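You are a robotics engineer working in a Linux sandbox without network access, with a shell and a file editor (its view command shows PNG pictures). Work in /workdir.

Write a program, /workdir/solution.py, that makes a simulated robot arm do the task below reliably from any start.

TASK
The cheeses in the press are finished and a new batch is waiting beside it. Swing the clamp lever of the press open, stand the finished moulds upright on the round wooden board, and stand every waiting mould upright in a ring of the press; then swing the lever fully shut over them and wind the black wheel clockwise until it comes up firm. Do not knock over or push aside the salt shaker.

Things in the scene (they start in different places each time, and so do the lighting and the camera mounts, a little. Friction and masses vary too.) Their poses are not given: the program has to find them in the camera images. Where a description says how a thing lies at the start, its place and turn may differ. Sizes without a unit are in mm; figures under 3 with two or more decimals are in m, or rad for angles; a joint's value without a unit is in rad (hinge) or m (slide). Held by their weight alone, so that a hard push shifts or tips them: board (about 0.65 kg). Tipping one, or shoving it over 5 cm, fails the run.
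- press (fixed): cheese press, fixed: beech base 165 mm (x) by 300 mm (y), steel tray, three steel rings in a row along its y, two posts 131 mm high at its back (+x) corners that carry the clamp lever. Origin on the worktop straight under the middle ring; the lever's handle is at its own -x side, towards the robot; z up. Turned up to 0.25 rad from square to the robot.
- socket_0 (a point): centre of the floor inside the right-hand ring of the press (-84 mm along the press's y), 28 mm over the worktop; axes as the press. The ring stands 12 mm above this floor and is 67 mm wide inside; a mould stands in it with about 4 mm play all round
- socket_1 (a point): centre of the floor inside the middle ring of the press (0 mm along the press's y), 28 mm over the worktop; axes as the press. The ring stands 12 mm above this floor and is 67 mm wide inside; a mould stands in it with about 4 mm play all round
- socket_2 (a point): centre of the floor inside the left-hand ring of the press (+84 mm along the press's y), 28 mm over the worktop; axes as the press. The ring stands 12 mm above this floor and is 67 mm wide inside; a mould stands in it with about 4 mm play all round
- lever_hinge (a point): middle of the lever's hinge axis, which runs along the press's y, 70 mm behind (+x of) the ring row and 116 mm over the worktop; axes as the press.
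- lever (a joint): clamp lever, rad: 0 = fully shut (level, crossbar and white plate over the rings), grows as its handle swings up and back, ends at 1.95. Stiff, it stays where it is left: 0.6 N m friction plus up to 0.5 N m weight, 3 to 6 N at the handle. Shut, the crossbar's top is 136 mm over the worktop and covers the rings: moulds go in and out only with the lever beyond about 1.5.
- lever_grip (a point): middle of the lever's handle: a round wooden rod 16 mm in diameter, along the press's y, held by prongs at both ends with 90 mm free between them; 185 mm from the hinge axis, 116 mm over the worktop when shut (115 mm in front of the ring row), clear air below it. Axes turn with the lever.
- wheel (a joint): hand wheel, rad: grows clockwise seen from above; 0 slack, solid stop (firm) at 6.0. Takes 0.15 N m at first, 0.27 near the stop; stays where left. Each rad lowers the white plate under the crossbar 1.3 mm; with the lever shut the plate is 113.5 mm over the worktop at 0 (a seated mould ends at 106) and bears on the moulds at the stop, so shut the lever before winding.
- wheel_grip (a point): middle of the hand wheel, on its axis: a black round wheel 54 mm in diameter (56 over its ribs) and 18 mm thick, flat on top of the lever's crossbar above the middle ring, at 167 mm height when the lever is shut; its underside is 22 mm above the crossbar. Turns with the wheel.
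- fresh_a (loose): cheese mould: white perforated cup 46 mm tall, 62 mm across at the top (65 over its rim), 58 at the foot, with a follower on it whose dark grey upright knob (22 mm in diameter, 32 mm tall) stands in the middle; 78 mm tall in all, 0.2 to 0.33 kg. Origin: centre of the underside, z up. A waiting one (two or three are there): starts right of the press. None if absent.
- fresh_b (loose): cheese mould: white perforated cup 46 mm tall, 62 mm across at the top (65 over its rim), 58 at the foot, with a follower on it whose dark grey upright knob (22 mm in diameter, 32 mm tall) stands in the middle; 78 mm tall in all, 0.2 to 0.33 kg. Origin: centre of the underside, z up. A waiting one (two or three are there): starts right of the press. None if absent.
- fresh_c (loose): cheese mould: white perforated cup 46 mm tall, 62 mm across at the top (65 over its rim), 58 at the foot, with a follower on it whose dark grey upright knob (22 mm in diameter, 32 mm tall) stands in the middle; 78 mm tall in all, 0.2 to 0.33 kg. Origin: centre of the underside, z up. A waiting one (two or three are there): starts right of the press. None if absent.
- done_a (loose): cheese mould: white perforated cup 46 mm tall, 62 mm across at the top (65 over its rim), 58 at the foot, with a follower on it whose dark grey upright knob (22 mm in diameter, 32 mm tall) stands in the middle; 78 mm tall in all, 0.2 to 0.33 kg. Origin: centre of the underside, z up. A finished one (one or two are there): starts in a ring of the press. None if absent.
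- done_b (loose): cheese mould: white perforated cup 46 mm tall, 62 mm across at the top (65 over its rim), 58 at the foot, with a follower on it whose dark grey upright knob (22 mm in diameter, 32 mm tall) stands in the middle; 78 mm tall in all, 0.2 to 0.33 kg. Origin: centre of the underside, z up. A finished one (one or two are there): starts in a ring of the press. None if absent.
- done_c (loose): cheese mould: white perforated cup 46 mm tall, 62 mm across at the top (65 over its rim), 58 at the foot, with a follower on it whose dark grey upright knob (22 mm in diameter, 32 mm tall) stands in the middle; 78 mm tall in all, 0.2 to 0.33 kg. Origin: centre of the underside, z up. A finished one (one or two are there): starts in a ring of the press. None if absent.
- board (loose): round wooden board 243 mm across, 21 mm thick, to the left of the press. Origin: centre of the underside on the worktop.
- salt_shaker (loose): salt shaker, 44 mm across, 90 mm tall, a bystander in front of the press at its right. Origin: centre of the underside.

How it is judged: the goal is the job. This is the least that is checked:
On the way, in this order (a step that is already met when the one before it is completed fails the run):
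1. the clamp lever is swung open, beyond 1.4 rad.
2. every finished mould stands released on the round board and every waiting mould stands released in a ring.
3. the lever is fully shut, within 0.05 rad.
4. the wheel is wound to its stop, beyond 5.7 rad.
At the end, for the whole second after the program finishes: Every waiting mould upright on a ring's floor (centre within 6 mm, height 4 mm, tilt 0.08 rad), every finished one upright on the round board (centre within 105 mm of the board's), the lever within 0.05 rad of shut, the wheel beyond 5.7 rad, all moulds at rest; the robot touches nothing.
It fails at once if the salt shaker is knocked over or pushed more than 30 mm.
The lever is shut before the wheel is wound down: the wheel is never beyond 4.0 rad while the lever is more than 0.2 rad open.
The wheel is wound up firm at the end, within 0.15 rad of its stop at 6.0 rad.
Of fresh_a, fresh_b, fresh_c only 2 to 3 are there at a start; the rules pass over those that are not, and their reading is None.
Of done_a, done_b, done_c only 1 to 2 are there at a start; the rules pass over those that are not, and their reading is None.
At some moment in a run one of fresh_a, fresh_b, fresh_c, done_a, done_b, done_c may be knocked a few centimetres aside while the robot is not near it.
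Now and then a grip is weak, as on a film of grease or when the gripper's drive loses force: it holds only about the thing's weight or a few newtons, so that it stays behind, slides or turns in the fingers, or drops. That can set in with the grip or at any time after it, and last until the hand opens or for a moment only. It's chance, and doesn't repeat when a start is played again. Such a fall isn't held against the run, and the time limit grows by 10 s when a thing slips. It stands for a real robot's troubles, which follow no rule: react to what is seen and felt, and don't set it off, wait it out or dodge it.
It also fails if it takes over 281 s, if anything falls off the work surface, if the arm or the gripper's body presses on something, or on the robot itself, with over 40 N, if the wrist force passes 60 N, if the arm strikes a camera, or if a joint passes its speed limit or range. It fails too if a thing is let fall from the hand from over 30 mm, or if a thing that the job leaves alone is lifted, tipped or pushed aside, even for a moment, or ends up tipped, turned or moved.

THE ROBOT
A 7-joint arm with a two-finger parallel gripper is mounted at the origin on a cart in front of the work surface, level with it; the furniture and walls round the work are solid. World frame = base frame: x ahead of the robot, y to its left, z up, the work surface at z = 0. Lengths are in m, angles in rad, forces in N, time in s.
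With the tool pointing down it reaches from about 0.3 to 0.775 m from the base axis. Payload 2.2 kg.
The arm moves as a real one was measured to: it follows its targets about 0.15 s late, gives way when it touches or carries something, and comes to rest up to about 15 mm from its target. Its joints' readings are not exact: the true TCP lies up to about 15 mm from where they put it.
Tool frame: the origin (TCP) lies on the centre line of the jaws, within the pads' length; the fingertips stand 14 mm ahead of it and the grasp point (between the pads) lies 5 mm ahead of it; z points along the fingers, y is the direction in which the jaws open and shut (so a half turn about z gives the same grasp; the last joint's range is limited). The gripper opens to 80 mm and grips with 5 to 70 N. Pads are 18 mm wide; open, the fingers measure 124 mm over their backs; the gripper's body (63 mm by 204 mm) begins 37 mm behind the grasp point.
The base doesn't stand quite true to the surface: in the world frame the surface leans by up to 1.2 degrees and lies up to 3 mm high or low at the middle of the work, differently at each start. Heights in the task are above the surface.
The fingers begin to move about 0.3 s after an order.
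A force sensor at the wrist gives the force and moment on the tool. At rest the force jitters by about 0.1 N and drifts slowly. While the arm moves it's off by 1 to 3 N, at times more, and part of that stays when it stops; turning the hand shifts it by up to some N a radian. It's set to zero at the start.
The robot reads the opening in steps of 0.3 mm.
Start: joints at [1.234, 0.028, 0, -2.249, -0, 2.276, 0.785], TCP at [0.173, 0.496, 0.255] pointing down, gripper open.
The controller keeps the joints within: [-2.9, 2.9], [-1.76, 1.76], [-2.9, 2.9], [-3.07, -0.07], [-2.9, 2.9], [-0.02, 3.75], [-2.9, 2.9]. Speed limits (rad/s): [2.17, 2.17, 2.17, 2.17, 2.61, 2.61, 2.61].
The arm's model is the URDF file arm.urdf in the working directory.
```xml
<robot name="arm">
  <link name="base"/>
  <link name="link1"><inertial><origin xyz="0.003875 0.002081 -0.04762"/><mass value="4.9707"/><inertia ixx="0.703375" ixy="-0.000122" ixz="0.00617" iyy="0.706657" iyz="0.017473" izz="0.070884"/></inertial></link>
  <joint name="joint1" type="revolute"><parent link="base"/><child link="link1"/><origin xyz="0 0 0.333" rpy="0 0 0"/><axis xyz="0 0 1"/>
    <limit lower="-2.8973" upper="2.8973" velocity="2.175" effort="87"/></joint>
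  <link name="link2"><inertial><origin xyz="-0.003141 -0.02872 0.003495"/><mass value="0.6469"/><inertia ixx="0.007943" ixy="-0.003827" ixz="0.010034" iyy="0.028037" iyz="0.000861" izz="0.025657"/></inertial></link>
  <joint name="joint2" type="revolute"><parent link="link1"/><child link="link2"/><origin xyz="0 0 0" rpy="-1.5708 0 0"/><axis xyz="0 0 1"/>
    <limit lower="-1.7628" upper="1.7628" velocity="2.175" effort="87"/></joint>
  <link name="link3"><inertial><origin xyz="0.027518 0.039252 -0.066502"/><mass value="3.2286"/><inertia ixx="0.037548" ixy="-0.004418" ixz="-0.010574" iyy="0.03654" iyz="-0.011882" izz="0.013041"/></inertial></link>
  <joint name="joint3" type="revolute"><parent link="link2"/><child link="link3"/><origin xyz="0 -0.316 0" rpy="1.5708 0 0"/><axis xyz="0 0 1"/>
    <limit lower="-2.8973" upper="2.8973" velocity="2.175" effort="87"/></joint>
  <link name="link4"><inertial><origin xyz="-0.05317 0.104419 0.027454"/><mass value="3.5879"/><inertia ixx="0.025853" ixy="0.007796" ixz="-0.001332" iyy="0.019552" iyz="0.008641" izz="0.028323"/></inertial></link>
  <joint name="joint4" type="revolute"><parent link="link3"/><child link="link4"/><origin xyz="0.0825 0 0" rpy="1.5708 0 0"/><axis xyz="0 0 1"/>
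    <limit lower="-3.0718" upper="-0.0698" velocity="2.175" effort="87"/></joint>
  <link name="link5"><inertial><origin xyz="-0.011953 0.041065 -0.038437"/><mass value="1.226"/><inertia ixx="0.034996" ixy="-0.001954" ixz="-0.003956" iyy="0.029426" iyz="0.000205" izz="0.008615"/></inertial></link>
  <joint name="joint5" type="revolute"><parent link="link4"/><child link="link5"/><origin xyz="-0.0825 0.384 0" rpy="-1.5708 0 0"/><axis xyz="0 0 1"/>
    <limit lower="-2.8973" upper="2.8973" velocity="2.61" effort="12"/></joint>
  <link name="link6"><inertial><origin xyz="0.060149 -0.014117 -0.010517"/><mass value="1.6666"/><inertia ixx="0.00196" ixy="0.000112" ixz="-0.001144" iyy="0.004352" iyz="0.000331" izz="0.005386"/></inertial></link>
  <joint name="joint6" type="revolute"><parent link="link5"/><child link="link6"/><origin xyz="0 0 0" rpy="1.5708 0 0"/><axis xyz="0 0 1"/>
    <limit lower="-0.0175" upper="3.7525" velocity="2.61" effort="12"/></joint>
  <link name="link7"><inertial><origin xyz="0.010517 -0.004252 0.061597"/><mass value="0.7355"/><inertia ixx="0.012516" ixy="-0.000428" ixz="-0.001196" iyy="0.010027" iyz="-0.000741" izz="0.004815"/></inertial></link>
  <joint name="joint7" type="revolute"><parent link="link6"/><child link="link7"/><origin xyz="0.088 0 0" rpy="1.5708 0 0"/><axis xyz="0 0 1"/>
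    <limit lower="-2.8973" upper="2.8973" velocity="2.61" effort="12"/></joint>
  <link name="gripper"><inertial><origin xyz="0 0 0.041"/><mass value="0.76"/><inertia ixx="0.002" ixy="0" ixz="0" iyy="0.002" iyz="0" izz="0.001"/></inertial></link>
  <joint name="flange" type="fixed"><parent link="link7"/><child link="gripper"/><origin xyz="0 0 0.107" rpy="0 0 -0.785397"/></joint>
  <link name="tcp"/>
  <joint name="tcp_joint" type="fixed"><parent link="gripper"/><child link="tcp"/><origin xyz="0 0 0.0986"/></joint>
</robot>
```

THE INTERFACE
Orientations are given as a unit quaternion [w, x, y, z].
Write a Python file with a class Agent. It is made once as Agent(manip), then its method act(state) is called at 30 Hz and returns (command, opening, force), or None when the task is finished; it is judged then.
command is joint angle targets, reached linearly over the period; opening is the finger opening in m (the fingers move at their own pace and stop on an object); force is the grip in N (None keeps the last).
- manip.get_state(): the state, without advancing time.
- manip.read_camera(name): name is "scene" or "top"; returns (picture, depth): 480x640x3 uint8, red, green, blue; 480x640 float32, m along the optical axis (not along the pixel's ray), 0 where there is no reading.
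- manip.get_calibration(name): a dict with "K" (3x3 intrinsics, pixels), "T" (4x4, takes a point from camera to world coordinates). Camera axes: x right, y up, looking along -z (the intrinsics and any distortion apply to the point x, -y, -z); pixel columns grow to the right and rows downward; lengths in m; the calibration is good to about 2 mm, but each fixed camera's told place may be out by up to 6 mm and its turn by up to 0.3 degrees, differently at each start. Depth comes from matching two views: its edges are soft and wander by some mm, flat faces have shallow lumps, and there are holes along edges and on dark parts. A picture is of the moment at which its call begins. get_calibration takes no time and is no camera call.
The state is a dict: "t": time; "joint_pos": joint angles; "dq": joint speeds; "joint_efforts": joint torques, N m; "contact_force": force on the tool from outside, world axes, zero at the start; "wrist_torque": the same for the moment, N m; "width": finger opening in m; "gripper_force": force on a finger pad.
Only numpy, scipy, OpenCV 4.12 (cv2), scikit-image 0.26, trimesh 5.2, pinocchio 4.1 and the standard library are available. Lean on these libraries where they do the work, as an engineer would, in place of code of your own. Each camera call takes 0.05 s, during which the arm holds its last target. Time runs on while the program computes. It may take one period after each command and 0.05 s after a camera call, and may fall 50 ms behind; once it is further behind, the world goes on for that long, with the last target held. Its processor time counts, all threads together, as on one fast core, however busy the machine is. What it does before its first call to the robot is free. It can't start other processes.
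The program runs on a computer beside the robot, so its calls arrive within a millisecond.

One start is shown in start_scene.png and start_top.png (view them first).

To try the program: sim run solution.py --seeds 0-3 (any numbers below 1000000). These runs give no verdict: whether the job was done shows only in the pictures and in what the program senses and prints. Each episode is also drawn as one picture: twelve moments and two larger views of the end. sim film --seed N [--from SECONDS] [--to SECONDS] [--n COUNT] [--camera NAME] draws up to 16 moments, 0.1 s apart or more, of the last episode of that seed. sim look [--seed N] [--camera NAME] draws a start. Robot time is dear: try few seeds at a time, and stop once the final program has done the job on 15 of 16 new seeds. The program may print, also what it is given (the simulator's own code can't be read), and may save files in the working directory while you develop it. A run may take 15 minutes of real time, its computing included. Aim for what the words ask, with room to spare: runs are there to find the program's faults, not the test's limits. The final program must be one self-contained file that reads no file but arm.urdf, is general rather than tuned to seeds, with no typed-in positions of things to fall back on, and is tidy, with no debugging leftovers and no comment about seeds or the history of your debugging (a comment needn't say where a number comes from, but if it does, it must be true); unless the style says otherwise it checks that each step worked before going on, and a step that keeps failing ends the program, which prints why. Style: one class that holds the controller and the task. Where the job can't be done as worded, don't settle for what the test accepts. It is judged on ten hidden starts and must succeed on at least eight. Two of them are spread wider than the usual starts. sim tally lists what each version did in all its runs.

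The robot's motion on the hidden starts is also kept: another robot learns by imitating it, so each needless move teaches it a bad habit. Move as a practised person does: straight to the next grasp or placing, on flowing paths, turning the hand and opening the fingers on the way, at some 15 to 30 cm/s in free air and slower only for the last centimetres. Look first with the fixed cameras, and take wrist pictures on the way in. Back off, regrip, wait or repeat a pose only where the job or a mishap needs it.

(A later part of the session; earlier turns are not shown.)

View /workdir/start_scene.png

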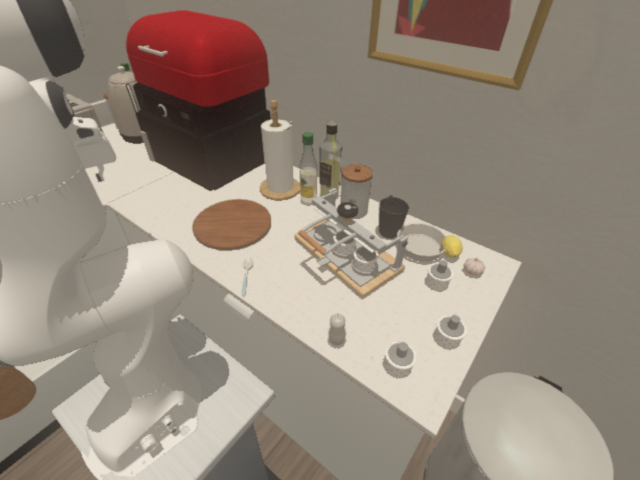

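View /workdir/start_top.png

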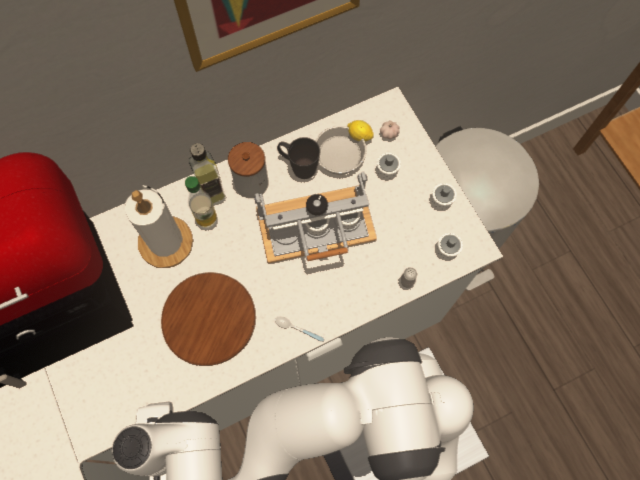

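```bash
cd /workdir; cat solution.py dbg_tail.py > dev.py; time sim run dev.py --seeds 0
```

```text
seed 0: ran (71.26 s, 0.28 s of it while the program computed)
  peaks (forces smoothed over 0.04 s; joint_speed as a share of its limit): {'wrist_N': 14.65, 'joint_speed': 0.6}
  printed:
    0.3 plan (0, 20, ([-10.2]), 3)
    4.0 grip (True, 15.8, 'err', ([ 4.4, -0.3, -2.2,  4.7,  4.1]), ([ 2.5, -0.4, -3.8]))
    6.7 swing_lever (float64(1.67), ([ 655.7,  -51.9,  302.5, 1326. ,  123.9]))
    6.7 plan (4, 26, ([  9.4,   2.9,  -2.7, -14.3, -27.3, -25.9, -18.4, -23. ]), 4)
    10.3 grip (True, 21.2, 'err', ([ 2.2,  0.3,  0.1, -2.2,  2. ]), ([ 0.6, -1.3,  1.6]))
    10.4 plan (0, 23, ([16., 16., 16., 16.]), 3)
    10.9 lower (None, 'rel', ([ 144.1, -314. ,   38.9]))
    A mould has slipped from the fingers.
    10.9 put_down [-0.7 83.9 28. ]
    11.3 plan (0, 62, ([16.]), 3)
    12.4 plan (0, 78, ([16.]), 3)
    14.5 plan (0, 27, ([ 10.7,   4. ,  -3. , -16.9, -27.9, -23.8, -18.4, -25.2]), 3)
    17.4 grip (True, 21.2, 'err', ([ 4.1,  0. , -1.3,  0.4, -1.5]), ([ 0.8, -1.5, -0.3]))
    17.4 plan (0, 23, ([16., 16., 16., 16.]), 3)
    20.1 lower (([ -0.6,  -0.8,   5.5, -15.1,  21.5,   1. ]), 'rel', ([-2.9, -2.2, -0.8]))
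    20.6 put_down [-211.   360.1   21. ]
    20.6 plan (11, 13, ([ 16. ,   2.8,   4. , -11.4, -25.9, -28.4,  -9.4, -23.1]), 3)
    24.0 grip (True, 21.2, 'err', ([ 3.2, -0.4,  0.9, -2.1,  0.3]), ([ 0.9, -1.1,  0.9]))
    24.1 plan (0, 23, ([16., 16., 16., 16.]), 3)
    26.7 lower (([ -1.1,  -0.7,   6.3, -23.7,  28.3,   0.8]), 'rel', ([-3.7, -3.5, -0.8]))
    27.3 put_down [-189.7  272.6   21. ]
    27.3 plan (23, 14, ([-24.3,  -4.9, -20.7,  16. ,  16. ,  16. ,   4.9,  16. ]), 3)
    31.6 grip (True, 21.2, 'err', ([ 3. , -1.7, -1.5,  8.6,  0.6]), ([ 0.2, -0. ,  1.6]))
    31.6 plan (8, 12, ([2.2, 2.2, 2.2]), 4)
    35.0 lower (([ -0.9,  -0.5,   6.3, -13.7,  10.3,   0.9]), 'rel', ([-2.7,  2. , -0.4]))
    35.5 put_down [-0. 84. 28.]
    35.6 plan (23, 12, ([16., 16., 16., 16., 16., 16., 16., 16.]), 3)
    39.1 grip (True, 21.2, 'err', ([ 1.6, -1.1,  0.1,  2. ,  1.6]), ([ 1.2, -0.6,  1.2]))
    39.2 plan (0, 24, ([1.7, 1.8, 1.8]), 3)
    42.0 lower (([-1.2, -0.4,  6.6, -1.2, 20.1,  1. ]), 'rel', ([-2.8, -0.3,  1.3]))
    42.6 put_down [ 0.  0. 28.]
    42.6 plan (6, 17, ([16., 16., 16., 16., 16., 16., 16., 16.]), 3)
    46.0 grip (True, 21.2, 'err', ([ 2.4, -2.1, -0.3, -0.5, -0.2]), ([ 0.5, -0.3,  2.9]))
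    46.0 plan (0, 24, ([1. , 0.9, 1.1]), 3)
    48.5 lower (([-1. , -0.9,  6.6, -0.5, 23.3, -0.8]), 'rel', ([-9.6,  1.4, 10.8]))
    A mould met the edge of its ring.
    50.0 lower (([-1. ,  0.1,  5.8,  0.6, 16.2,  0. ]), 'rel', ([-8.4,  1.3,  0.1]))
    50.5 put_down [  0. -84.  28.]
    50.5 arrange_moulds [([ -4. , -51.7,  -0. ]), ([-6.1, 38.4, -0. ]), ([-4.8, -1.3, 28. ]), ([  0., -84.,  28.]), ([-5. , 84.9, 28. ])]
    50.6 plan (4, 14, ([-11.]), 4)
    54.4 grip (True, 15.5, 'err', ([-0. , -0.3,  0.7,  7.8,  4.3]), ([ 1. ,  0.1, -0.1]))
    57.7 swing_lever (float64(-0.03), ([ 451.7,   -1.2,  116.1, 1362.5,  466.1]))
    57.7 plan (0, 9, ([-11.]), 3)
    60.2 grip (True, 53.1, 'err', ([  0.3,  -0.3,  -2.1,   1.4, -14.4]), ([ 0. ,  0.6, -3.2]))
    66.6 grip (True, 52.8, 'err', ([ 1.3, -0.1, -1. , 17.7,  8.9]), ([ 2.8,  0.8, -3.2]))
    69.0 wind_wheel 
    69.0 arrange_moulds [([ -4. , -51.7,  -0. ]), ([-6.1, 38.4, -0. ])]
    Done: moulds changed, lever shut, wheel firm.
    data/r-0.0199 35 pictures; errors [  1.3   5.8   0.9  -8.1   1.1  -9.3 -17.7   1.6  -2.4   3.7   3.    0.2  -0.1]
seed 0 drawn, picture: /workdir/pics/film_16_0.png
1 run

real	5m17.297s
user	0m0.095s
sys	0m0.034s
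```

View /workdir/pics/film_16_0.png

```bash
cd /workdir; cat > lg.py <<'E'
import pickle,sys,numpy as np
np.set_printoptions(linewidth=220,suppress=True,precision=1,floatmode='fixed')
L=pickle.load(open(f'data/r{sys.argv[1]}.pkl','rb'))['log']
for r in sys.argv[2:]:
    a,b,k=map(float,r.split(':'));print('--')
    for l in [l for l in L if a<=l['st']['t']<=b][::int(k)]:
        st=l['st'];print('%.2f'%st['t'],int(l['touch']),(l['target']*1e3).round().astype(int),(l['pose']-l['target'])*1e3,'trim',l['trim'][:3]*1e3,'F',st['contact_force'],(st['wrist_torque']*100).round().astype(int),'w %.1f %.0f'%(st['width']*1e3,st['gripper_force']))
E
python3 lg.py -0.0199 2.6:6.3:3 8.8:11:2 46.8:50.3:2 55:57.4:3 60.2:69:6
```

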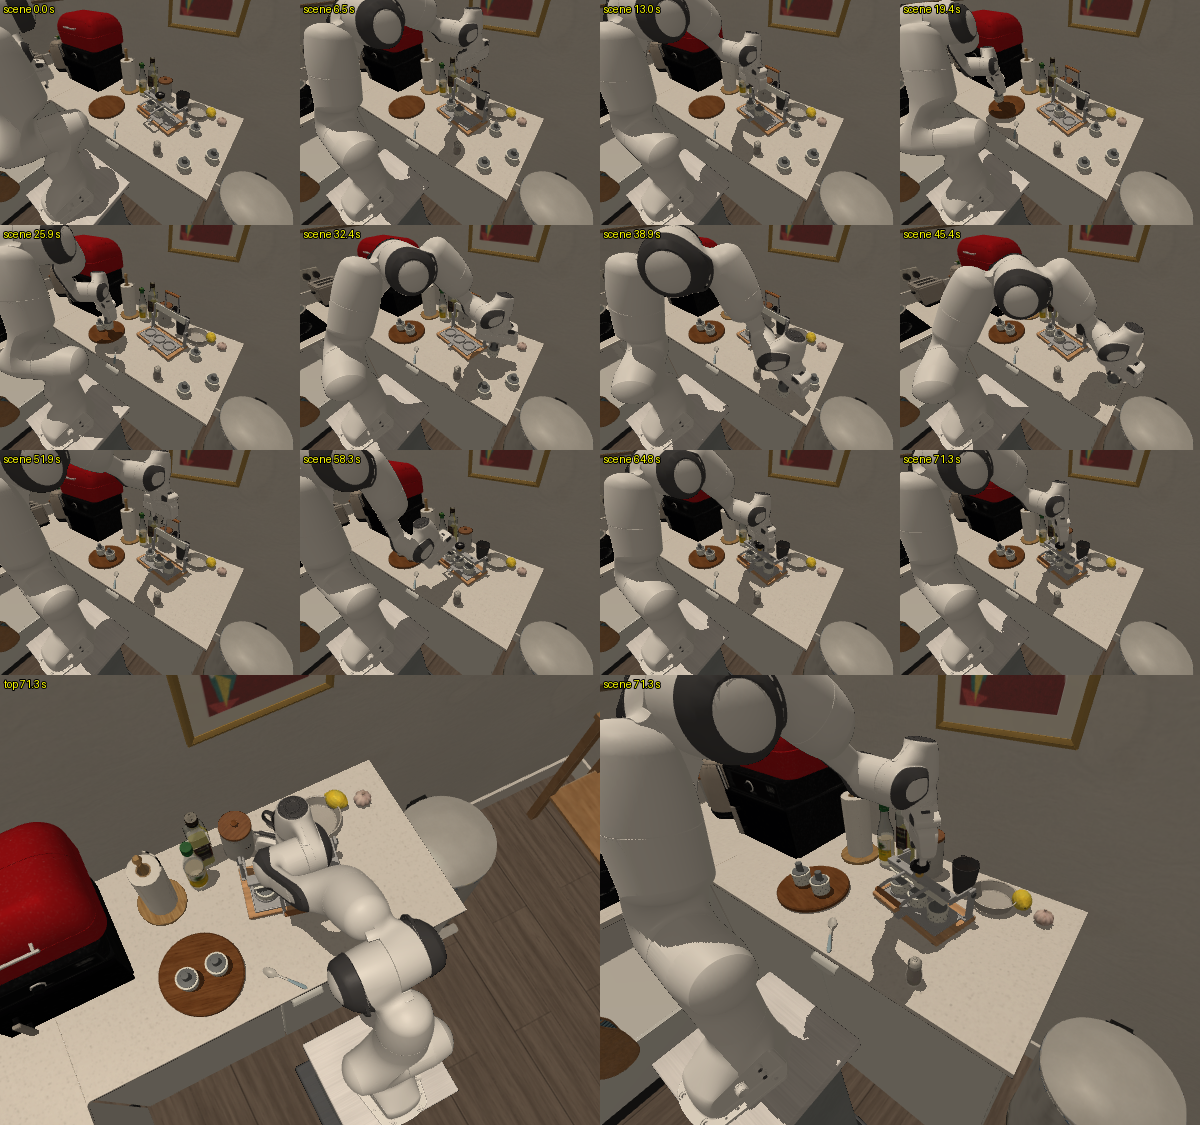

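```text
--
2.62 0 [ 435    2  166 1331  434] [-25.6  21.2  16.7  -6.0  -6.5] trim [ 0.5 -0.8  1.6] F [ 0.2 -2.0  0.2] [-26  52  -9] w 50.1 0
2.72 0 [ 443   -4  155 1332  439] [-24.4  13.8  21.7  -3.3  -4.1] trim [ 0.8 -0.6  1.4] F [ 0.2  1.1 -0.9] [-8 65 -1] w 50.1 0
2.82 0 [ 450   -5  141 1333  440] [-22.4   5.1  28.5   1.1   3.0] trim [ 1.4 -0.7  1.3] F [0.0 0.0 0.5] [-7 62 -2] w 50.1 0
2.92 0 [ 454   -5  132 1333  440] [-19.0  -0.2  27.2   3.7   4.5] trim [ 2.3 -0.8  1.0] F [ 0.9 -0.6  0.3] [-8 63 -3] w 50.1 0
3.02 0 [ 456   -5  129 1333  440] [-13.8  -0.8  17.7   4.8   1.6] trim [ 3.9 -0.5  0.4] F [-0.7 -1.7  1.0] [-3 65  1] w 50.1 0
3.12 0 [ 457   -5  126 1333  440] [-8.5 -0.4  7.7  4.8 -1.7] trim [ 5.9 -0.4 -0.5] F [ 0.3  0.3 -1.0] [ 0 68  1] w 50.1 0
3.22 0 [ 457   -5  125 1333  440] [-3.4 -0.2  0.8  4.8 -2.4] trim [ 6.9 -0.3 -0.5] F [-0.3 -0.5 -0.2] [ 0 65  1] w 50.1 0
3.32 0 [ 457   -5  125 1333  440] [ 0.9 -0.3 -2.9  4.8 -1.3] trim [ 6.9 -0.2  0.4] F [ 0.4 -0.7 -0.5] [-1 65  0] w 50.1 0
3.42 0 [ 457   -5  125 1333  440] [ 3.2 -0.4 -3.7  4.8  0.3] trim [ 6.1 -0.1  1.5] F [-0.4  0.1 -0.2] [-1 66  1] w 50.1 0
3.52 0 [ 457   -5  125 1333  440] [ 3.9 -0.4 -3.2  4.8  1.8] trim [5.0 0.0 2.5] F [-0.3  0.3  0.0] [-1 64  1] w 50.1 0
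3.62 0 [ 457   -5  125 1333  440] [ 3.9 -0.3 -3.2  4.8  1.8] trim [3.8 0.1 3.4] F [-0.5  0.3 -0.0] [-1 66  1] w 43.7 0
3.72 0 [ 457   -5  125 1333  440] [ 3.9 -0.3 -3.2  4.8  1.8] trim [2.6 0.2 4.4] F [-0.5  0.3 -0.0] [-1 66  2] w 34.3 0
3.82 0 [ 457   -5  125 1333  440] [ 4.0 -0.3 -3.0  4.8  2.3] trim [1.4 0.3 5.3] F [-0.2  0.2 -0.1] [-1 67  1] w 24.2 0
3.92 1 [ 457   -5  125 1333  440] [ 4.4 -0.3 -2.2  4.7  4.1] trim [1.4 0.3 5.3] F [ 4.0 -0.4 -6.7] [-12  65  21] w 15.8 25
4.02 1 [ 457   -5  126 1333  439] [ 4.3 -0.3 -3.2  4.7  4.6] trim [1.4 0.3 5.3] F [ 3.8 -0.7 -5.1] [-24  37  15] w 15.8 25
4.12 1 [ 458   -5  132 1333  436] [ 3.7 -0.1 -9.3  4.7  8.0] trim [1.4 0.3 5.3] F [ 4.0 -0.8 -5.1] [-25  34  14] w 15.8 25
4.22 1 [ 460   -5  147 1333  426] [  2.1   0.3 -23.4   4.7  18.5] trim [1.4 0.3 5.3] F [ 3.4 -0.9 -6.4] [-25  60  14] w 15.8 25
4.32 1 [ 463   -6  163 1333  406] [ -1.0   1.1 -38.3   4.6  38.6] trim [1.4 0.3 5.3] F [-1.2 -1.2 -8.1] [-25 161  13] w 15.8 25
4.42 1 [ 468   -7  180 1333  385] [ -5.5   2.1 -47.5   3.8  47.9] trim [1.4 0.3 5.3] F [-5.4 -0.9 -9.3] [-18 237  17] w 15.8 25
4.52 1 [ 474   -9  196 1333  364] [-10.4   3.0 -49.1   1.9  45.8] trim [1.4 0.3 5.3] F [-7.4 -1.2 -8.2] [-22 279  19] w 15.8 25
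4.62 1 [ 482  -11  211 1333  343] [-14.6   3.6 -44.0   0.4  47.3] trim [1.4 0.3 5.3] F [-5.9 -2.2 -6.8] [-28 243  17] w 15.8 25
4.72 1 [ 491  -13  225 1333  322] [-17.3   3.9 -36.3  -0.5  54.3] trim [1.4 0.3 5.3] F [-3.2 -2.9 -6.8] [-35 177  15] w 15.8 25
4.82 1 [ 502  -16  239 1333  301] [-19.6   4.0 -30.6  -1.1  60.5] trim [1.4 0.3 5.3] F [-1.8 -2.5 -7.4] [-34 159  14] w 15.8 25
4.92 1 [ 513  -18  251 1333  280] [-23.2   4.5 -28.4  -1.4  60.7] trim [1.4 0.3 5.3] F [-4.3 -2.0 -5.3] [-29 200  16] w 15.8 25
5.02 1 [ 526  -21  263 1333  259] [-27.5   5.2 -27.1  -1.5  59.2] trim [1.4 0.3 5.3] F [-5.8 -2.6 -5.0] [-26 224  18] w 15.8 25
5.12 1 [ 539  -25  273 1333  237] [-30.7   5.5 -23.5  -1.8  64.3] trim [1.4 0.3 5.3] F [ -1.3  -2.2 -10.2] [-36 122  15] w 15.5 25
5.22 1 [ 554  -28  281 1333  216] [-33.5   5.9 -19.8  -2.1  67.6] trim [1.4 0.3 5.3] F [-1.7 -3.2 -7.4] [-30 157  16] w 15.5 25
5.32 1 [ 569  -32  289 1333  195] [-36.6   6.3 -16.4  -2.3  68.3] trim [1.4 0.3 5.3] F [-3.8 -2.2 -7.5] [-28 173  16] w 15.5 25
5.42 1 [ 585  -36  295 1333  174] [-39.4   6.6 -12.5  -2.5  69.3] trim [1.4 0.3 5.3] F [-5.7 -1.3 -6.0] [-26 184  17] w 15.5 25
5.52 1 [ 601  -40  299 1333  153] [-41.6   6.7  -8.2  -2.7  70.7] trim [1.4 0.3 5.3] F [-6.8 -3.1 -2.1] [-29 187  17] w 15.5 25
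5.62 1 [ 617  -44  302 1333  132] [-43.2   6.8  -3.6  -2.9  72.3] trim [1.4 0.3 5.3] F [-7.3 -1.7 -0.8] [-33 197  16] w 15.5 25
5.72 1 [ 634  -48  303 1333  112] [-44.3   6.7   1.3  -3.2  73.4] trim [1.4 0.3 5.3] F [-6.7 -3.8  1.6] [-32 193  16] w 15.5 25
5.82 1 [ 649  -51  302 1333  103] [-42.9   6.0   6.1  -3.6  63.8] trim [1.4 0.3 5.3] F [-7.0 -3.4  3.2] [-36 191  16] w 15.5 25
5.92 1 [ 656  -53  302 1333  100] [-32.9   3.3   9.4  -3.9  50.7] trim [1.4 0.3 5.3] F [-5.6 -3.4  4.6] [-43 173  15] w 15.5 25
6.02 1 [ 657  -53  302 1333  100] [-18.2  -0.4  10.8  -4.4  43.6] trim [1.4 0.3 5.3] F [-5.3 -3.3  8.2] [-54 154  14] w 15.5 25
6.12 1 [ 657  -53  302 1333  100] [-7.6 -3.1 10.2 -5.4 39.4] trim [1.4 0.3 5.3] F [-4.4 -3.7  8.8] [-74 121   7] w 15.5 25
6.22 1 [ 657  -53  302 1333  100] [-2.9 -4.3  9.7 -6.5 37.9] trim [1.4 0.3 5.3] F [-4.2 -5.3  8.3] [-88 120   6] w 15.5 25
--
8.80 0 [ 580   30  202 -238    0] [-19.1 -16.9  50.0   9.4 -16.4] trim [-2.8  1.4  3.7] F [ 1.5 -0.8 -0.5] [-6 -6 -1] w 50.1 0
8.87 0 [ 583   36  184 -238    0] [-18.6 -16.6  49.1   5.0 -14.4] trim [-2.3  1.4  3.7] F [-0.2 -1.1 -1.4] [-5 -7 -1] w 50.1 0
8.98 0 [ 585   42  167 -238    0] [-14.9 -11.6  35.8   0.9 -11.3] trim [-1.9  1.4  3.7] F [ 1.0 -1.4  0.9] [ -1 -14  -2] w 50.1 0
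9.05 0 [ 587   47  149 -238    0] [-14.7 -11.2  38.1   0.1 -10.8] trim [-1.5  1.3  3.7] F [-0.0 -1.5 -0.7] [ 1 -8 -1] w 50.1 0
9.12 0 [ 589   49  132 -238    0] [-14.1 -10.1  42.1  -0.9  -9.1] trim [-0.9  1.3  3.8] F [ 0.3 -1.8  0.8] [-5 -8  0] w 50.1 0
9.18 0 [ 589   50  119 -238    0] [-12.7  -6.8  43.0  -1.7  -6.6] trim [-0.1  1.3  3.7] F [ 1.1 -1.8  0.9] [-6 -7 -1] w 50.1 0
9.25 0 [ 589   50  110 -238    0] [-11.5  -3.1  38.6  -2.0  -5.0] trim [1.0 1.5 3.7] F [ 1.2 -1.0  0.8] [-2 -9 -1] w 50.1 0
9.32 0 [ 589   50  104 -238    0] [-10.7  -0.3  29.3  -2.0  -4.7] trim [2.4 1.6 3.6] F [ 1.0 -0.6 -0.6] [ 3 -6 -1] w 50.1 0
9.38 0 [ 589   50  101 -238    0] [-9.6  0.8 17.9 -2.1 -4.8] trim [4.1 1.5 3.4] F [ 0.4 -1.2 -0.2] [ 0 -4 -1] w 50.1 0
9.45 0 [ 589   50   99 -238    0] [-7.8  0.8  9.1 -2.2 -4.2] trim [5.6 1.3 3.2] F [ 0.8 -1.2 -0.6] [-7 -4 -1] w 50.1 0
9.52 0 [ 589   50   97 -238    0] [-5.1  0.9  3.7 -2.2 -2.7] trim [6.8 1.2 3.3] F [ 0.2 -0.9 -1.7] [-5 -5 -1] w 50.1 0
9.58 0 [ 589   50   96 -238    0] [-2.2  1.1  1.9 -2.2 -0.7] trim [7.3 1.0 3.6] F [ 1.1 -1.1 -0.7] [-4 -7 -1] w 50.1 0
9.65 0 [ 589   50   96 -238    0] [ 0.4  1.2  1.4 -2.2  1.6] trim [7.4 0.7 3.7] F [ 1.5 -1.7 -0.1] [-5 -8 -1] w 50.1 0
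9.72 0 [ 589   50   96 -238    0] [ 2.2  1.3  2.0 -2.2  4.4] trim [7.0 0.5 3.6] F [ 0.7 -1.3 -0.3] [-5 -8 -1] w 50.1 0
9.78 0 [ 589   50   96 -238    0] [ 3.0  1.2  2.6 -2.2  6.0] trim [6.4 0.2 3.1] F [ 0.9 -1.2  0.2] [-6 -7 -1] w 50.1 0
9.85 0 [ 589   50   96 -238    0] [ 3.2  1.0  2.7 -2.2  6.3] trim [5.8 0.0 2.5] F [ 0.7 -1.2  0.1] [-5 -3 -1] w 50.1 0
9.92 0 [ 589   50   96 -238    0] [ 3.2  0.8  2.6 -2.2  6.2] trim [ 5.2 -0.1  2.0] F [ 0.8 -1.1  0.1] [-5 -6 -1] w 50.1 0
9.98 0 [ 589   50   96 -238    0] [ 3.1  0.6  2.4 -2.2  5.8] trim [ 4.6 -0.3  1.5] F [ 0.6 -1.1  0.0] [-5 -5 -1] w 46.7 0
10.05 0 [ 589   50   96 -238    0] [ 2.9  0.6  1.9 -2.2  5.0] trim [ 4.0 -0.4  1.1] F [ 0.6 -0.9 -0.0] [-5 -4 -1] w 40.7 0
10.12 0 [ 589   50   96 -238    0] [ 2.7  0.5  1.3 -2.2  4.0] trim [ 3.4 -0.5  0.8] F [ 1.1 -1.1 -0.1] [-4 -6 -1] w 34.3 0
10.18 1 [ 589   50   96 -238    0] [ 2.5  0.4  0.7 -2.2  3.0] trim [ 3.2 -0.5  0.7] F [ 0.9 -0.8 -0.0] [-4 -6 -1] w 27.6 0
10.25 1 [ 589   50   96 -238    0] [ 2.2  0.3  0.1 -2.2  2.0] trim [ 3.2 -0.5  0.7] F [-0.3 -2.5  5.3] [-42  17  -4] w 21.2 44
10.32 1 [ 589   50   96 -238    0] [ 2.2  0.3  0.1 -2.2  2.0] trim [ 3.2 -0.5  0.7] F [ 0.8 -1.1  1.5] [ 1 -3 -1] w 21.2 45
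10.38 0 [ 589   50   97 -238    0] [ 2.2  0.3 -0.8 -2.2  2.0] trim [ 2.9 -0.6  0.7] F [ 0.8 -1.1  1.5] [-3 -4 -2] w 21.2 45
10.45 0 [ 589   50  100 -238    0] [ 2.2  0.3 -3.9 -2.2  2.0] trim [ 2.5 -0.6  0.7] F [ 1.0 -0.8  0.6] [ 4 -8 -2] w 21.2 25
10.52 0 [ 589   50  107 -238    0] [  2.2   0.3 -11.0  -2.2   2.0] trim [ 2.1 -0.7  0.7] F [ 0.6 -0.8 -0.0] [ 4  1 -1] w 21.5 12
10.58 0 [ 589   50  118 -238    0] [  2.2   0.3 -21.4  -2.2   2.0] trim [ 1.7 -0.7  0.7] F [ 0.8 -0.8 -0.3] [ 5 -2 -1] w 21.5 11
10.65 0 [ 588   51  127 -238    0] [  2.8  -0.5 -30.1  -2.2   3.2] trim [ 1.4 -0.8  0.8] F [ 0.8 -1.6 -1.8] [-5  2 -1] w 21.5 11
10.72 0 [ 587   54  134 -238    0] [  5.8  -4.0 -33.5  -2.2   9.3] trim [ 0.9 -0.8  0.9] F [ 0.4 -1.8 -1.4] [-8  6 -1] w 21.5 11
10.78 0 [ 584   61  139 -238    0] [ 11.0 -10.6 -31.5  -2.2  19.3] trim [ 0.2 -0.8  1.3] F [-0.3 -2.3 -1.9] [-8 -5 -1] w 21.5 11
10.85 0 [ 579   72  143 -238    0] [ 16.7 -20.8 -25.6  -1.7  23.9] trim [-0.4 -0.8  1.7] F [ 0.5 -3.0 -2.0] [-17  -5  -2] w 21.2 11
10.92 0 [ 576   79  145 -238    0] [ 19.4 -25.2 -16.7   0.9  24.0] trim [-0.9 -0.8  2.3] F [ 2.5 -3.5  0.2] [-23 -11   0] w 9.7 0
10.98 0 [ 576   79  145 -238    0] [ 17.1 -18.3  -8.0   2.1  21.0] trim [-1.9 -0.6  3.0] F [ 2.1 -3.8  0.9] [-27 -13  -1] w 2.4 0
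--
46.82 0 [ 498 -286  131 -238    0] [ -8.3 -50.2 -10.2  13.9  12.2] trim [-3.7  2.1  4.9] F [-0.9 -1.7 -2.1] [-5 -3 -1] w 21.2 45
46.88 0 [ 504 -268  133 -238    0] [ -7.5 -46.7 -10.9  15.3   7.2] trim [-3.9  2.1  5.2] F [ 1.8  2.1 -2.7] [ 3 -7 -1] w 21.2 45
46.95 0 [ 510 -250  135 -238    0] [ -7.4 -44.7 -11.2  15.6   4.0] trim [-4.1  2.1  5.6] F [ 1.2  1.4 -4.0] [ 2 -7 -1] w 21.2 45
47.02 0 [ 515 -233  137 -238    0] [ -7.9 -44.4 -11.0  15.0   2.5] trim [-4.2  2.1  6.0] F [-0.1 -1.5 -2.4] [-1 -6 -1] w 21.2 45
47.08 0 [ 521 -215  139 -238    0] [ -8.7 -44.9 -10.4  13.6   2.4] trim [-4.4  2.1  6.3] F [-0.5 -1.6 -0.5] [-6 -4 -1] w 21.2 45
47.15 0 [ 526 -197  141 -238    0] [ -9.4 -45.5  -9.7  12.1   3.2] trim [-4.5  2.1  6.6] F [ 0.0 -1.6 -1.9] [-8 -4 -1] w 21.2 45
47.22 0 [ 532 -179  143 -238    0] [ -9.9 -45.7  -8.9  10.8   4.7] trim [-4.6  2.1  6.9] F [ 2.4 -1.0 -4.6] [-7 -3 -1] w 21.2 45
47.28 0 [ 538 -162  145 -238    0] [-10.3 -45.4  -7.6   9.7   6.8] trim [-4.7  2.2  7.1] F [ 0.9 -1.3 -2.2] [-8 -4 -2] w 21.2 45
47.35 0 [ 543 -145  144 -238    0] [-10.2 -43.9  -4.6   8.8   8.6] trim [-4.8  2.2  7.3] F [ 1.7 -0.1 -2.8] [-4 -4 -2] w 21.2 45
47.47 0 [ 547 -132  141 -238    0] [ -5.5 -25.1   2.0   7.4   9.7] trim [-5.0  2.1  7.4] F [ 0.9 -0.4 -2.3] [ 1 -7 -3] w 21.2 45
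47.53 0 [ 550 -122  136 -238    0] [ -4.4 -18.8   7.9   7.6  10.0] trim [-5.3  2.0  7.5] F [ 1.7  0.7 -2.5] [ 21 -12   0] w 21.2 45
47.60 0 [ 552 -117  129 -238    0] [ -4.1 -13.8  14.1   6.3   8.8] trim [-5.5  1.9  7.5] F [ 1.6 -0.8 -2.1] [  5 -13  -1] w 21.2 45
47.67 0 [ 553 -114  121 -238    0] [-4.8 -8.2 20.9  4.1  5.0] trim [-5.5  1.7  7.4] F [ 1.1 -0.5 -2.4] [  1 -10  -2] w 21.2 45
47.73 0 [ 553 -114  114 -238    0] [-5.7 -1.8 24.3  2.1 -1.7] trim [-5.0  1.5  7.3] F [ 1.1  0.2 -1.6] [ 2 -8 -1] w 21.2 45
47.80 1 [ 553 -114  111 -238    0] [ -7.3   2.9  22.2   0.4 -11.7] trim [-4.6  1.2  7.2] F [ 1.3 -0.2 -1.7] [ 4 -9 -2] w 21.2 45
47.87 1 [ 553 -114  109 -238    0] [ -8.9   5.0  17.5  -1.1 -22.0] trim [-4.6  1.2  7.2] F [ 2.1  0.5 -3.1] [ 7 -6 -2] w 21.2 45
47.93 1 [ 553 -114  107 -238    0] [-10.0   4.6  12.6  -1.6 -26.5] trim [-4.6  1.2  7.2] F [ 1.9 -0.1 -2.6] [ -2 -10  -1] w 21.2 45
48.00 1 [ 553 -114  104 -238    0] [-10.6   3.1   9.1  -1.6 -27.8] trim [-4.6  1.2  7.2] F [ 0.8 -0.6 -2.7] [ -9 -11  -1] w 21.2 45
48.07 1 [ 553 -114  102 -238    0] [-10.9   1.9   7.6  -1.6 -27.6] trim [-4.6  1.2  7.2] F [ 0.8 -1.2 -3.3] [-12 -11  -2] w 21.2 45
48.13 1 [ 553 -114  100 -238    0] [-10.8   1.6   7.8  -1.6 -26.9] trim [-4.6  1.2  7.2] F [ 0.8 -1.3 -2.6] [ -9 -11  -1] w 21.2 45
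48.20 1 [ 553 -114   97 -238    0] [-10.3   1.5   9.8  -1.5 -25.1] trim [-4.6  1.2  7.2] F [ 0.7 -1.0 -0.1] [-7  5 -1] w 21.2 45
48.27 1 [ 553 -114   95 -238    0] [-10.2   1.5  12.0  -1.5 -24.9] trim [-4.6  1.2  7.2] F [ 0.4 -1.0  1.1] [-8  6 -1] w 21.2 45
48.33 1 [ 553 -114   95 -238    0] [-10.0   1.4  11.8  -1.5 -23.7] trim [-4.6  1.2  7.2] F [ 0.7 -0.9  3.5] [-2 12 -2] w 21.2 45
48.40 1 [ 553 -114  100 -238    0] [ -9.7   1.4   7.0  -1.5 -22.2] trim [-4.6  1.2  7.2] F [ 0.7 -0.4  4.9] [ 1 21 -2] w 21.2 45
48.47 1 [ 553 -114  103 -238    0] [ -9.6   1.4   3.6  -1.5 -21.7] trim [-4.6  1.2  7.2] F [ 0.2 -0.5  4.3] [ 2 31 -3] w 21.2 45
48.58 1 [ 553 -114  106 -238    0] [ -9.2   1.3   1.3  -1.5 -20.7] trim [-4.6  1.2  7.2] F [ 0.6 -0.9 -0.0] [-5  1 -1] w 21.2 45
48.65 1 [ 554 -114  108 -238    0] [-10.7   1.2  -0.9  -1.5 -20.2] trim [-4.6  1.2  7.2] F [ 0.7 -1.2 -1.3] [-7 -3 -1] w 21.2 45
48.72 1 [ 556 -114  108 -238    0] [-12.1   1.1  -0.7  -1.5 -19.6] trim [-4.6  1.2  7.2] F [ 0.7 -1.4 -2.6] [-6 -7 -2] w 21.2 45
48.78 1 [ 557 -114  108 -238    0] [-11.6   0.9   0.1  -1.4 -17.5] trim [-4.6  1.2  7.2] F [ 0.3 -0.8 -3.1] [-7 -6 -2] w 21.2 45
48.85 1 [ 557 -114  108 -238    0] [ -9.9   0.7   1.4  -1.2 -14.0] trim [-4.6  1.2  7.2] F [ 0.6 -1.4 -2.6] [-7 -9 -1] w 21.2 45
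48.92 1 [ 557 -114  108 -238    0] [ -8.4   0.6   2.5  -0.9 -10.9] trim [-4.6  1.2  7.2] F [ 1.2 -1.4 -2.5] [ -7 -13  -1] w 21.2 45
48.98 1 [ 557 -114  108 -238    0] [-7.7  0.6  3.0 -0.5 -9.5] trim [-4.6  1.2  7.2] F [ 1.3 -1.2 -2.1] [ -7 -11  -1] w 21.2 45
49.05 1 [ 557 -114  108 -238    0] [-7.6  0.7  3.1 -0.3 -9.4] trim [-4.6  1.2  7.2] F [ 0.8 -1.0 -2.5] [-6 -6 -1] w 21.2 45
49.12 1 [ 557 -114  107 -238    0] [-7.6  0.7  4.2 -0.3 -9.4] trim [-4.6  1.2  7.2] F [ 0.8 -1.0 -2.3] [-7 -7 -1] w 21.2 45
49.18 1 [ 557 -114  105 -238    0] [-7.6  0.7  5.5 -0.3 -9.4] trim [-4.6  1.2  7.2] F [ 0.6 -0.9 -2.3] [-6 -8 -1] w 21.2 45
49.25 1 [ 557 -114  103 -238    0] [-7.6  0.7  7.8 -0.3 -9.5] trim [-4.6  1.2  7.2] F [ 0.7 -0.9 -2.2] [-6 -8  0] w 21.2 45
49.32 1 [ 557 -114  101 -238    0] [ -7.8   0.8   9.7  -0.3 -10.2] trim [-4.6  1.2  7.2] F [ 1.1 -0.7 -1.5] [ -7 -10  -1] w 21.2 45
49.38 1 [ 557 -114   98 -238    0] [ -8.2   0.8  11.0  -0.3 -12.1] trim [-4.6  1.2  7.2] F [ 1.0 -1.2 -1.8] [ -7 -10  -1] w 21.2 45
49.45 1 [ 557 -114   96 -238    0] [ -8.9   1.0  11.4  -0.3 -15.5] trim [-4.6  1.2  7.2] F [ 1.2 -1.3 -1.6] [ -7 -10  -1] w 21.2 45
49.52 1 [ 557 -114   94 -238    0] [ -9.9   1.2  11.3  -0.3 -19.8] trim [-4.6  1.2  7.2] F [ 1.0 -1.1 -0.9] [ -4 -29  -3] w 21.2 45
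49.58 1 [ 557 -114   91 -238    0] [ -9.4   1.1  11.8  -0.2 -18.7] trim [-4.6  1.2  7.2] F [ 2.3 -0.8 -0.5] [ -9 -47  -2] w 21.2 45
49.65 1 [ 557 -114   89 -238    0] [ -8.9   1.1  12.5  -0.0 -17.9] trim [-4.6  1.2  7.2] F [ 2.3 -0.7 -1.4] [ -9 -47  -2] w 21.2 45
49.72 1 [ 557 -114   87 -238    0] [ -8.8   1.2  12.6   0.1 -18.2] trim [-4.6  1.2  7.2] F [ 2.9 -1.3 -0.9] [ -4 -53  -2] w 21.2 45
49.78 1 [ 557 -114   85 -238    0] [ -8.7   1.3  11.7   0.4 -17.9] trim [-4.6  1.2  7.2] F [ 2.6 -1.1 -1.6] [ -7 -55  -2] w 21.2 45
49.85 1 [ 557 -114   85 -238    0] [ -8.5   1.3  10.6   0.5 -17.4] trim [-4.6  1.2  7.2] F [ 0.5 -0.9  3.2] [-3  0 -1] w 21.2 45
49.92 1 [ 557 -114   89 -238    0] [ -8.4   1.3   6.4   0.5 -17.3] trim [-4.6  1.2  7.2] F [-0.0 -1.0  3.8] [-3 10 -2] w 21.2 45
49.98 1 [ 557 -114   92 -238    0] [ -8.4   1.3   4.3   0.5 -17.3] trim [-4.6  1.2  7.2] F [-0.2 -1.1  4.0] [-5 12 -2] w 21.2 45
50.05 1 [ 557 -114   92 -238    0] [ -8.2   1.2   4.4   0.5 -16.9] trim [-4.6  1.2  7.2] F [ 0.7 -1.1  0.7] [-10  -1  -2] w 21.2 45
50.12 1 [ 557 -114   92 -238    0] [ -8.1   1.2   4.5   0.5 -16.6] trim [-4.6  1.2  7.2] F [ 1.0 -1.3 -0.8] [-14  -9  -2] w 21.2 45
50.18 1 [ 557 -114   92 -238    0] [ -8.1   1.2   4.5   0.5 -16.6] trim [-4.6  1.2  7.2] F [ 0.9 -1.4 -0.8] [-13  -9  -3] w 21.2 45
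50.25 1 [ 557 -114   92 -238    0] [ -8.1   1.2   4.5   0.5 -16.6] trim [-4.6  1.2  7.2] F [ 1.0 -1.4 -0.8] [-13 -11  -1] w 21.2 45
--
55.02 1 [ 569  -32  289 1333  195] [ 46.3 -11.0  13.8  17.5 -27.1] trim [-4.4 -0.4  4.2] F [ 4.6 -0.6  3.0] [ -20 -131  -15] w 15.5 25
55.12 1 [ 554  -28  282 1333  216] [ 43.0 -10.0  18.1  22.4 -28.5] trim [-4.4 -0.4  4.2] F [ 5.0 -1.0  4.2] [  -4 -118  -15] w 15.5 25
55.22 1 [ 540  -25  273 1333  237] [ 39.3  -8.9  21.7  24.4 -28.8] trim [-4.4 -0.4  4.2] F [5.2 0.8 4.8] [  12 -104  -12] w 15.5 25
55.32 1 [ 526  -21  263 1333  258] [ 35.7  -7.8  24.2  24.9 -29.5] trim [-4.4 -0.4  4.2] F [ 2.6 -0.4  5.8] [ 22 -89 -10] w 15.5 25
55.42 1 [ 513  -18  252 1333  279] [ 32.1  -6.6  25.9  25.0 -30.5] trim [-4.4 -0.4  4.2] F [2.7 1.6 7.2] [ 34 -74  -7] w 15.5 25
55.52 1 [ 502  -16  239 1333  300] [ 28.6  -5.5  27.3  25.3 -31.4] trim [-4.4 -0.4  4.2] F [2.5 2.0 6.1] [ 44 -65  -3] w 15.5 25
55.62 1 [ 491  -13  226 1333  321] [ 25.0  -4.3  28.4  25.7 -31.9] trim [-4.4 -0.4  4.2] F [2.2 2.6 5.0] [ 54 -63   3] w 15.5 25
55.72 1 [ 482  -11  211 1333  342] [ 21.6  -3.2  29.2  26.3 -31.7] trim [-4.4 -0.4  4.2] F [3.2 2.9 3.5] [ 63 -63   8] w 15.5 25
55.82 1 [ 474   -9  196 1333  364] [ 18.1  -2.1  30.3  27.2 -30.8] trim [-4.4 -0.4  4.2] F [4.7 5.0 1.2] [ 75 -90  17] w 15.5 25
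55.92 1 [ 468   -7  180 1333  385] [ 15.1  -1.1  32.4  28.5 -26.5] trim [-4.4 -0.4  4.2] F [10.3  3.7 -2.0] [  68 -158   21] w 15.5 25
56.02 1 [ 463   -6  164 1333  406] [ 12.4  -0.1  34.9  29.4 -22.8] trim [-4.4 -0.4  4.2] F [9.4 4.4 0.3] [  74 -145   27] w 15.5 25
56.12 1 [ 460   -5  147 1333  425] [  9.5   0.8  37.5  30.0 -18.6] trim [-4.4 -0.4  4.2] F [8.8 5.0 0.6] [  76 -148   31] w 15.5 25
56.22 1 [ 458   -5  131 1333  436] [ 6.1  1.9 38.2 30.5 -6.0] trim [-4.4 -0.4  4.2] F [8.5 4.5 0.5] [  78 -145   36] w 15.5 25
56.32 1 [ 457   -5  124 1333  439] [ 2.7  3.0 30.7 30.8 10.7] trim [-4.4 -0.4  4.2] F [7.9 5.7 0.2] [  83 -131   41] w 15.5 25
56.42 1 [ 457   -5  120 1333  439] [ 0.4  3.6 19.7 30.8 19.7] trim [-4.4 -0.4  4.2] F [5.1 5.1 2.3] [ 89 -85  44] w 15.5 25
56.52 1 [ 457   -5  116 1333  440] [-0.6  4.0 13.1 30.7 24.0] trim [-4.4 -0.4  4.2] F [5.5 5.4 2.3] [ 94 -92  48] w 15.5 25
56.62 1 [ 457   -5  113 1333  440] [-0.9  4.1 12.0 30.6 27.2] trim [-4.4 -0.4  4.2] F [4.6 5.6 2.4] [ 93 -77  49] w 15.5 25
56.72 1 [ 458   -5  109 1333  440] [-1.0  4.1 13.8 30.6 28.9] trim [-4.4 -0.4  4.2] F [4.7 5.6 3.2] [ 93 -81  48] w 15.5 25
56.82 1 [ 458   -5  106 1333  440] [-1.2  4.2 16.0 30.6 30.0] trim [-4.4 -0.4  4.2] F [4.9 5.3 3.4] [ 91 -87  48] w 15.5 25
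56.92 1 [ 457   -4  108 1339  447] [-1.0  3.3 12.8 24.3 26.3] trim [-4.4 -0.4  4.2] F [-5.7  5.4 16.6] [92  9 43] w 15.5 25
57.02 1 [ 457   -2  114 1351  460] [-0.5  1.7  6.5 11.5 16.6] trim [-4.4 -0.4  4.2] F [-2.2  5.3 11.2] [88 -7 44] w 15.5 25
57.12 1 [ 457   -2  114 1351  460] [-0.4  1.8  6.7 11.7 18.4] trim [-4.4 -0.4  4.2] F [2.5 3.4 2.1] [ 53 -12  27] w 15.5 25
57.22 1 [ 457   -2  114 1351  460] [-0.4  1.8  6.7 11.7 18.5] trim [-4.4 -0.4  4.2] F [2.1 3.2 2.7] [53 -6 27] w 15.5 25
57.32 1 [ 457   -2  114 1351  460] [-0.4  1.8  6.7 11.7 18.5] trim [-4.4 -0.4  4.2] F [2.1 3.3 2.7] [52 -7 27] w 15.5 25
--
60.22 1 [ 570  -32  172 1327    0] [  0.3  -0.3  -2.1   6.6 -14.4] trim [-1.6 -0.3  5.3] F [ 3.2  0.5 -4.3] [ -4 -88   2] w 53.1 40
60.42 1 [ 570  -32  172 1212    0] [  0.3  -0.3  -2.1 122.4 -14.4] trim [-1.6 -0.3  5.3] F [ 3.1 -0.0 -4.7] [-15 -88   2] w 53.1 40
60.62 1 [570 -32 172 931   0] [  0.3  -0.3  -2.1 321.1 -14.4] trim [-1.6 -0.3  5.3] F [-2.4  0.7 -2.0] [ 5 33 21] w 53.1 40
60.82 1 [570 -32 172 620   0] [ -0.1  -0.1  -2.1 381.2 -16.5] trim [-1.6 -0.3  5.3] F [-3.8  1.8  0.4] [36 80 20] w 53.1 40
61.02 1 [570 -32 172 309   0] [ -0.6   0.3  -2.0 389.4 -18.7] trim [-1.6 -0.3  5.3] F [-3.8  1.4  0.3] [59 92 20] w 53.1 40
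61.22 1 [570 -32 172  -3   0] [ -0.9   0.9  -2.0 390.5 -20.5] trim [-1.6 -0.3  5.3] F [-4.3  1.8  0.8] [106  96  20] w 53.1 40
61.42 1 [ 570  -32  172 -314    0] [ -1.0   1.5  -2.0 390.8 -21.2] trim [-1.6 -0.3  5.3] F [-5.3  2.1  1.1] [168  89  19] w 53.1 40
61.62 1 [ 570  -32  172 -625    0] [ -1.0   2.2  -2.0 392.5 -21.2] trim [-1.6 -0.3  5.3] F [-3.5  2.1 -1.7] [210  20  19] w 53.1 40
61.82 1 [ 570  -32  172 -936    0] [ -0.9   2.9  -2.0 394.9 -20.9] trim [-1.6 -0.3  5.3] F [ 2.1  1.3 -5.6] [ 221 -166   17] w 53.1 40
62.02 1 [  570   -32   172 -1247     0] [  0.8   3.0  -0.2 393.9 -15.9] trim [-1.6 -0.3  5.3] F [ 1.2  1.8 -2.3] [ 164 -158   14] w 53.1 40
62.22 1 [  570   -32   172 -1558     0] [  1.7   3.2   0.3 392.5 -12.6] trim [-1.6 -0.3  5.3] F [ 4.7  1.2 -2.6] [ 113 -205   14] w 53.1 40
62.42 1 [  570   -32   172 -1841     0] [  2.5   3.3   0.5 364.8  -9.3] trim [-1.6 -0.3  5.3] F [ 6.0  1.8 -5.6] [  71 -243   16] w 53.1 40
62.62 1 [  570   -32   172 -1961     0] [  3.0   3.3   0.5 208.8  -6.7] trim [-1.6 -0.3  5.3] F [ 7.7  1.5 -6.7] [  34 -257   15] w 53.1 40
62.82 1 [  570   -32   172 -1967     0] [ 3.3  3.2  0.5 78.9 -6.1] trim [-1.6 -0.3  5.3] F [ 7.7 -0.4 -6.0] [  -2 -256   16] w 53.1 40
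63.02 1 [  570   -32   172 -1967     0] [ 3.3  3.2  0.5 53.0 -6.0] trim [-1.6 -0.3  5.3] F [ 7.0 -0.3 -6.0] [  -9 -256   17] w 53.1 40
63.22 1 [  570   -32   172 -1967     0] [ 3.1  2.2  0.6 45.6 -7.1] trim [-1.6 -0.3  5.3] F [-0.2 -1.7 -0.8] [-11  -5  -2] w 59.1 0
63.47 0 [  570   -32   172 -1928     0] [ 2.6  0.1  0.5  1.9 -8.9] trim [-2.9 -0.5  5.1] F [-0.6 -1.7  0.2] [-14  -7  -2] w 79.3 0
63.67 0 [  570   -32   172 -1720     0] [   1.7    0.1   -0.3 -196.4  -10.9] trim [-3.9 -0.5  5.0] F [-0.4 -1.6  0.1] [-11  -7  -5] w 80.0 0
63.87 0 [  570   -32   172 -1410     0] [   0.9    0.2   -1.1 -334.6  -12.8] trim [-4.1 -0.6  5.2] F [-0.4 -2.2 -1.7] [-12  -8  -3] w 80.0 0
64.07 0 [  570   -32   172 -1099     0] [   0.8    0.2   -1.0 -357.0  -12.8] trim [-4.3 -0.6  5.4] F [-0.4 -1.8  0.4] [-12  -8  -2] w 80.0 0
64.27 0 [ 570  -32  172 -788    0] [   0.5    0.2   -0.6 -359.0  -12.4] trim [-4.4 -0.6  5.6] F [-0.9 -1.3  0.8] [-9 -8 -2] w 80.0 0
64.47 0 [ 570  -32  172 -477    0] [   0.1    0.2   -0.1 -358.3  -12.0] trim [-4.5 -0.7  5.6] F [ 0.6 -2.0 -0.7] [-8 -9 -1] w 80.0 0
64.67 0 [ 570  -32  172 -166    0] [  -0.2    0.3    0.2 -357.1  -11.9] trim [-4.4 -0.8  5.6] F [ 0.7 -1.5  0.5] [-6 -8 -1] w 80.0 0
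64.87 0 [570 -32 172 146   0] [  -0.4    0.3    0.3 -355.8  -11.8] trim [-4.4 -0.8  5.5] F [ 1.0 -0.7  0.3] [-6 -8 -1] w 80.0 0
65.07 0 [570 -32 172 457   0] [  -0.6    0.3    0.5 -354.6  -11.8] trim [-4.3 -0.9  5.5] F [ 1.0 -0.6  0.2] [-5 -7 -1] w 80.0 0
65.27 0 [570 -32 172 768   0] [  -0.8    0.3    0.5 -353.4  -11.9] trim [-4.1 -0.9  5.3] F [-0.1 -1.3  0.3] [-4 -5 -2] w 80.0 0
65.47 0 [ 570  -32  172 1079    0] [  -0.9    0.3    0.5 -351.8  -12.0] trim [-3.9 -1.0  5.2] F [ 1.0  0.8 -0.4] [-5 -4  0] w 80.0 0
65.67 0 [ 570  -32  172 1290    0] [  -0.9    0.3    0.4 -256.1  -10.8] trim [-3.7 -1.1  5.1] F [ 0.1 -0.0  0.1] [-4 -2  1] w 80.0 0
65.87 0 [ 570  -32  172 1333    0] [ -0.7   0.3   0.2 -82.3  -8.3] trim [-3.3 -1.2  5.0] F [0.5 0.2 0.6] [-5 -1  2] w 80.0 0
66.07 0 [ 570  -32  172 1333    0] [-0.3  0.3 -0.0 -5.0 -4.2] trim [-3.0 -1.4  4.9] F [ 0.1 -0.2  0.4] [-5  0  1] w 80.0 0
66.27 0 [ 570  -32  172 1333    0] [-0.1  0.2 -0.1 16.9 -0.9] trim [-2.9 -1.5  5.0] F [-0.3  0.1  0.3] [-5  1  0] w 73.9 0
66.47 1 [ 570  -32  172 1333    0] [ 1.0 -0.0  0.1 17.7  5.6] trim [-2.9 -1.6  5.0] F [ 12.7  -0.9 -12.9] [ -33 -235   -1] w 54.4 7
66.67 1 [ 570  -32  172 1310    0] [ 1.3 -0.1 -1.0 39.9  8.9] trim [-2.9 -1.6  5.0] F [ 1.3  1.2 -1.8] [ 15 -40  14] w 52.8 40
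66.87 1 [ 570  -32  172 1133    0] [  1.3  -0.1  -1.0 211.1   8.9] trim [-2.9 -1.6  5.0] F [ 1.0  1.9 -1.6] [ 19 -33  25] w 52.8 40
67.07 1 [570 -32 172 827   0] [  1.1  -0.1  -1.0 367.5   8.7] trim [-2.9 -1.6  5.0] F [ 0.5  1.8 -1.5] [ 37 -15  26] w 52.8 40
67.27 1 [570 -32 172 516   0] [  0.6   0.1  -1.0 398.4   8.3] trim [-2.9 -1.6  5.0] F [-0.8  2.6  0.1] [30 -9 25] w 52.8 40
67.47 1 [570 -32 172 205   0] [  0.3   0.5  -1.0 402.6   8.0] trim [-2.9 -1.6  5.0] F [-0.4  2.0 -0.2] [23 -4 26] w 52.8 40
67.67 1 [ 570  -32  172 -106    0] [  0.0   0.9  -1.0 403.2   7.7] trim [-2.9 -1.6  5.0] F [-0.3  2.3  0.1] [13  3 27] w 52.8 40
67.87 1 [ 570  -32  172 -417    0] [ -0.0   1.4  -1.0 403.4   7.7] trim [-2.9 -1.6  5.0] F [ 0.5  3.6 -0.3] [10 17 28] w 52.8 40
68.07 1 [ 570  -32  172 -686    0] [ -0.0   2.0  -1.0 361.7   7.7] trim [-2.9 -1.6  5.0] F [ 1.9  3.3 -0.7] [11 -3 27] w 52.8 40
68.27 1 [ 570  -32  172 -815    0] [  0.0   2.4  -1.0 227.6   7.8] trim [-2.9 -1.6  5.0] F [ 5.6  2.4 -5.2] [ 31 -90  93] w 52.8 40
68.47 1 [ 570  -30  171 -711    5] [-0.1  1.2 -0.5 54.8  2.9] trim [-2.9 -1.6  5.0] F [ 0.4  1.4 -0.3] [ 25  12 235] w 52.8 40
68.67 1 [ 570  -30  171 -711    5] [-0.1  1.3 -0.5 64.7  2.8] trim [-2.9 -1.6  5.0] F [0.6 0.6 0.2] [ 33   7 153] w 52.8 40
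68.87 1 [ 570  -30  171 -711    5] [-0.2  0.8 -0.5 59.6  2.9] trim [-2.9 -1.6  5.0] F [ 0.6 -0.8  0.0] [-6 -5 -1] w 56.4 0
```

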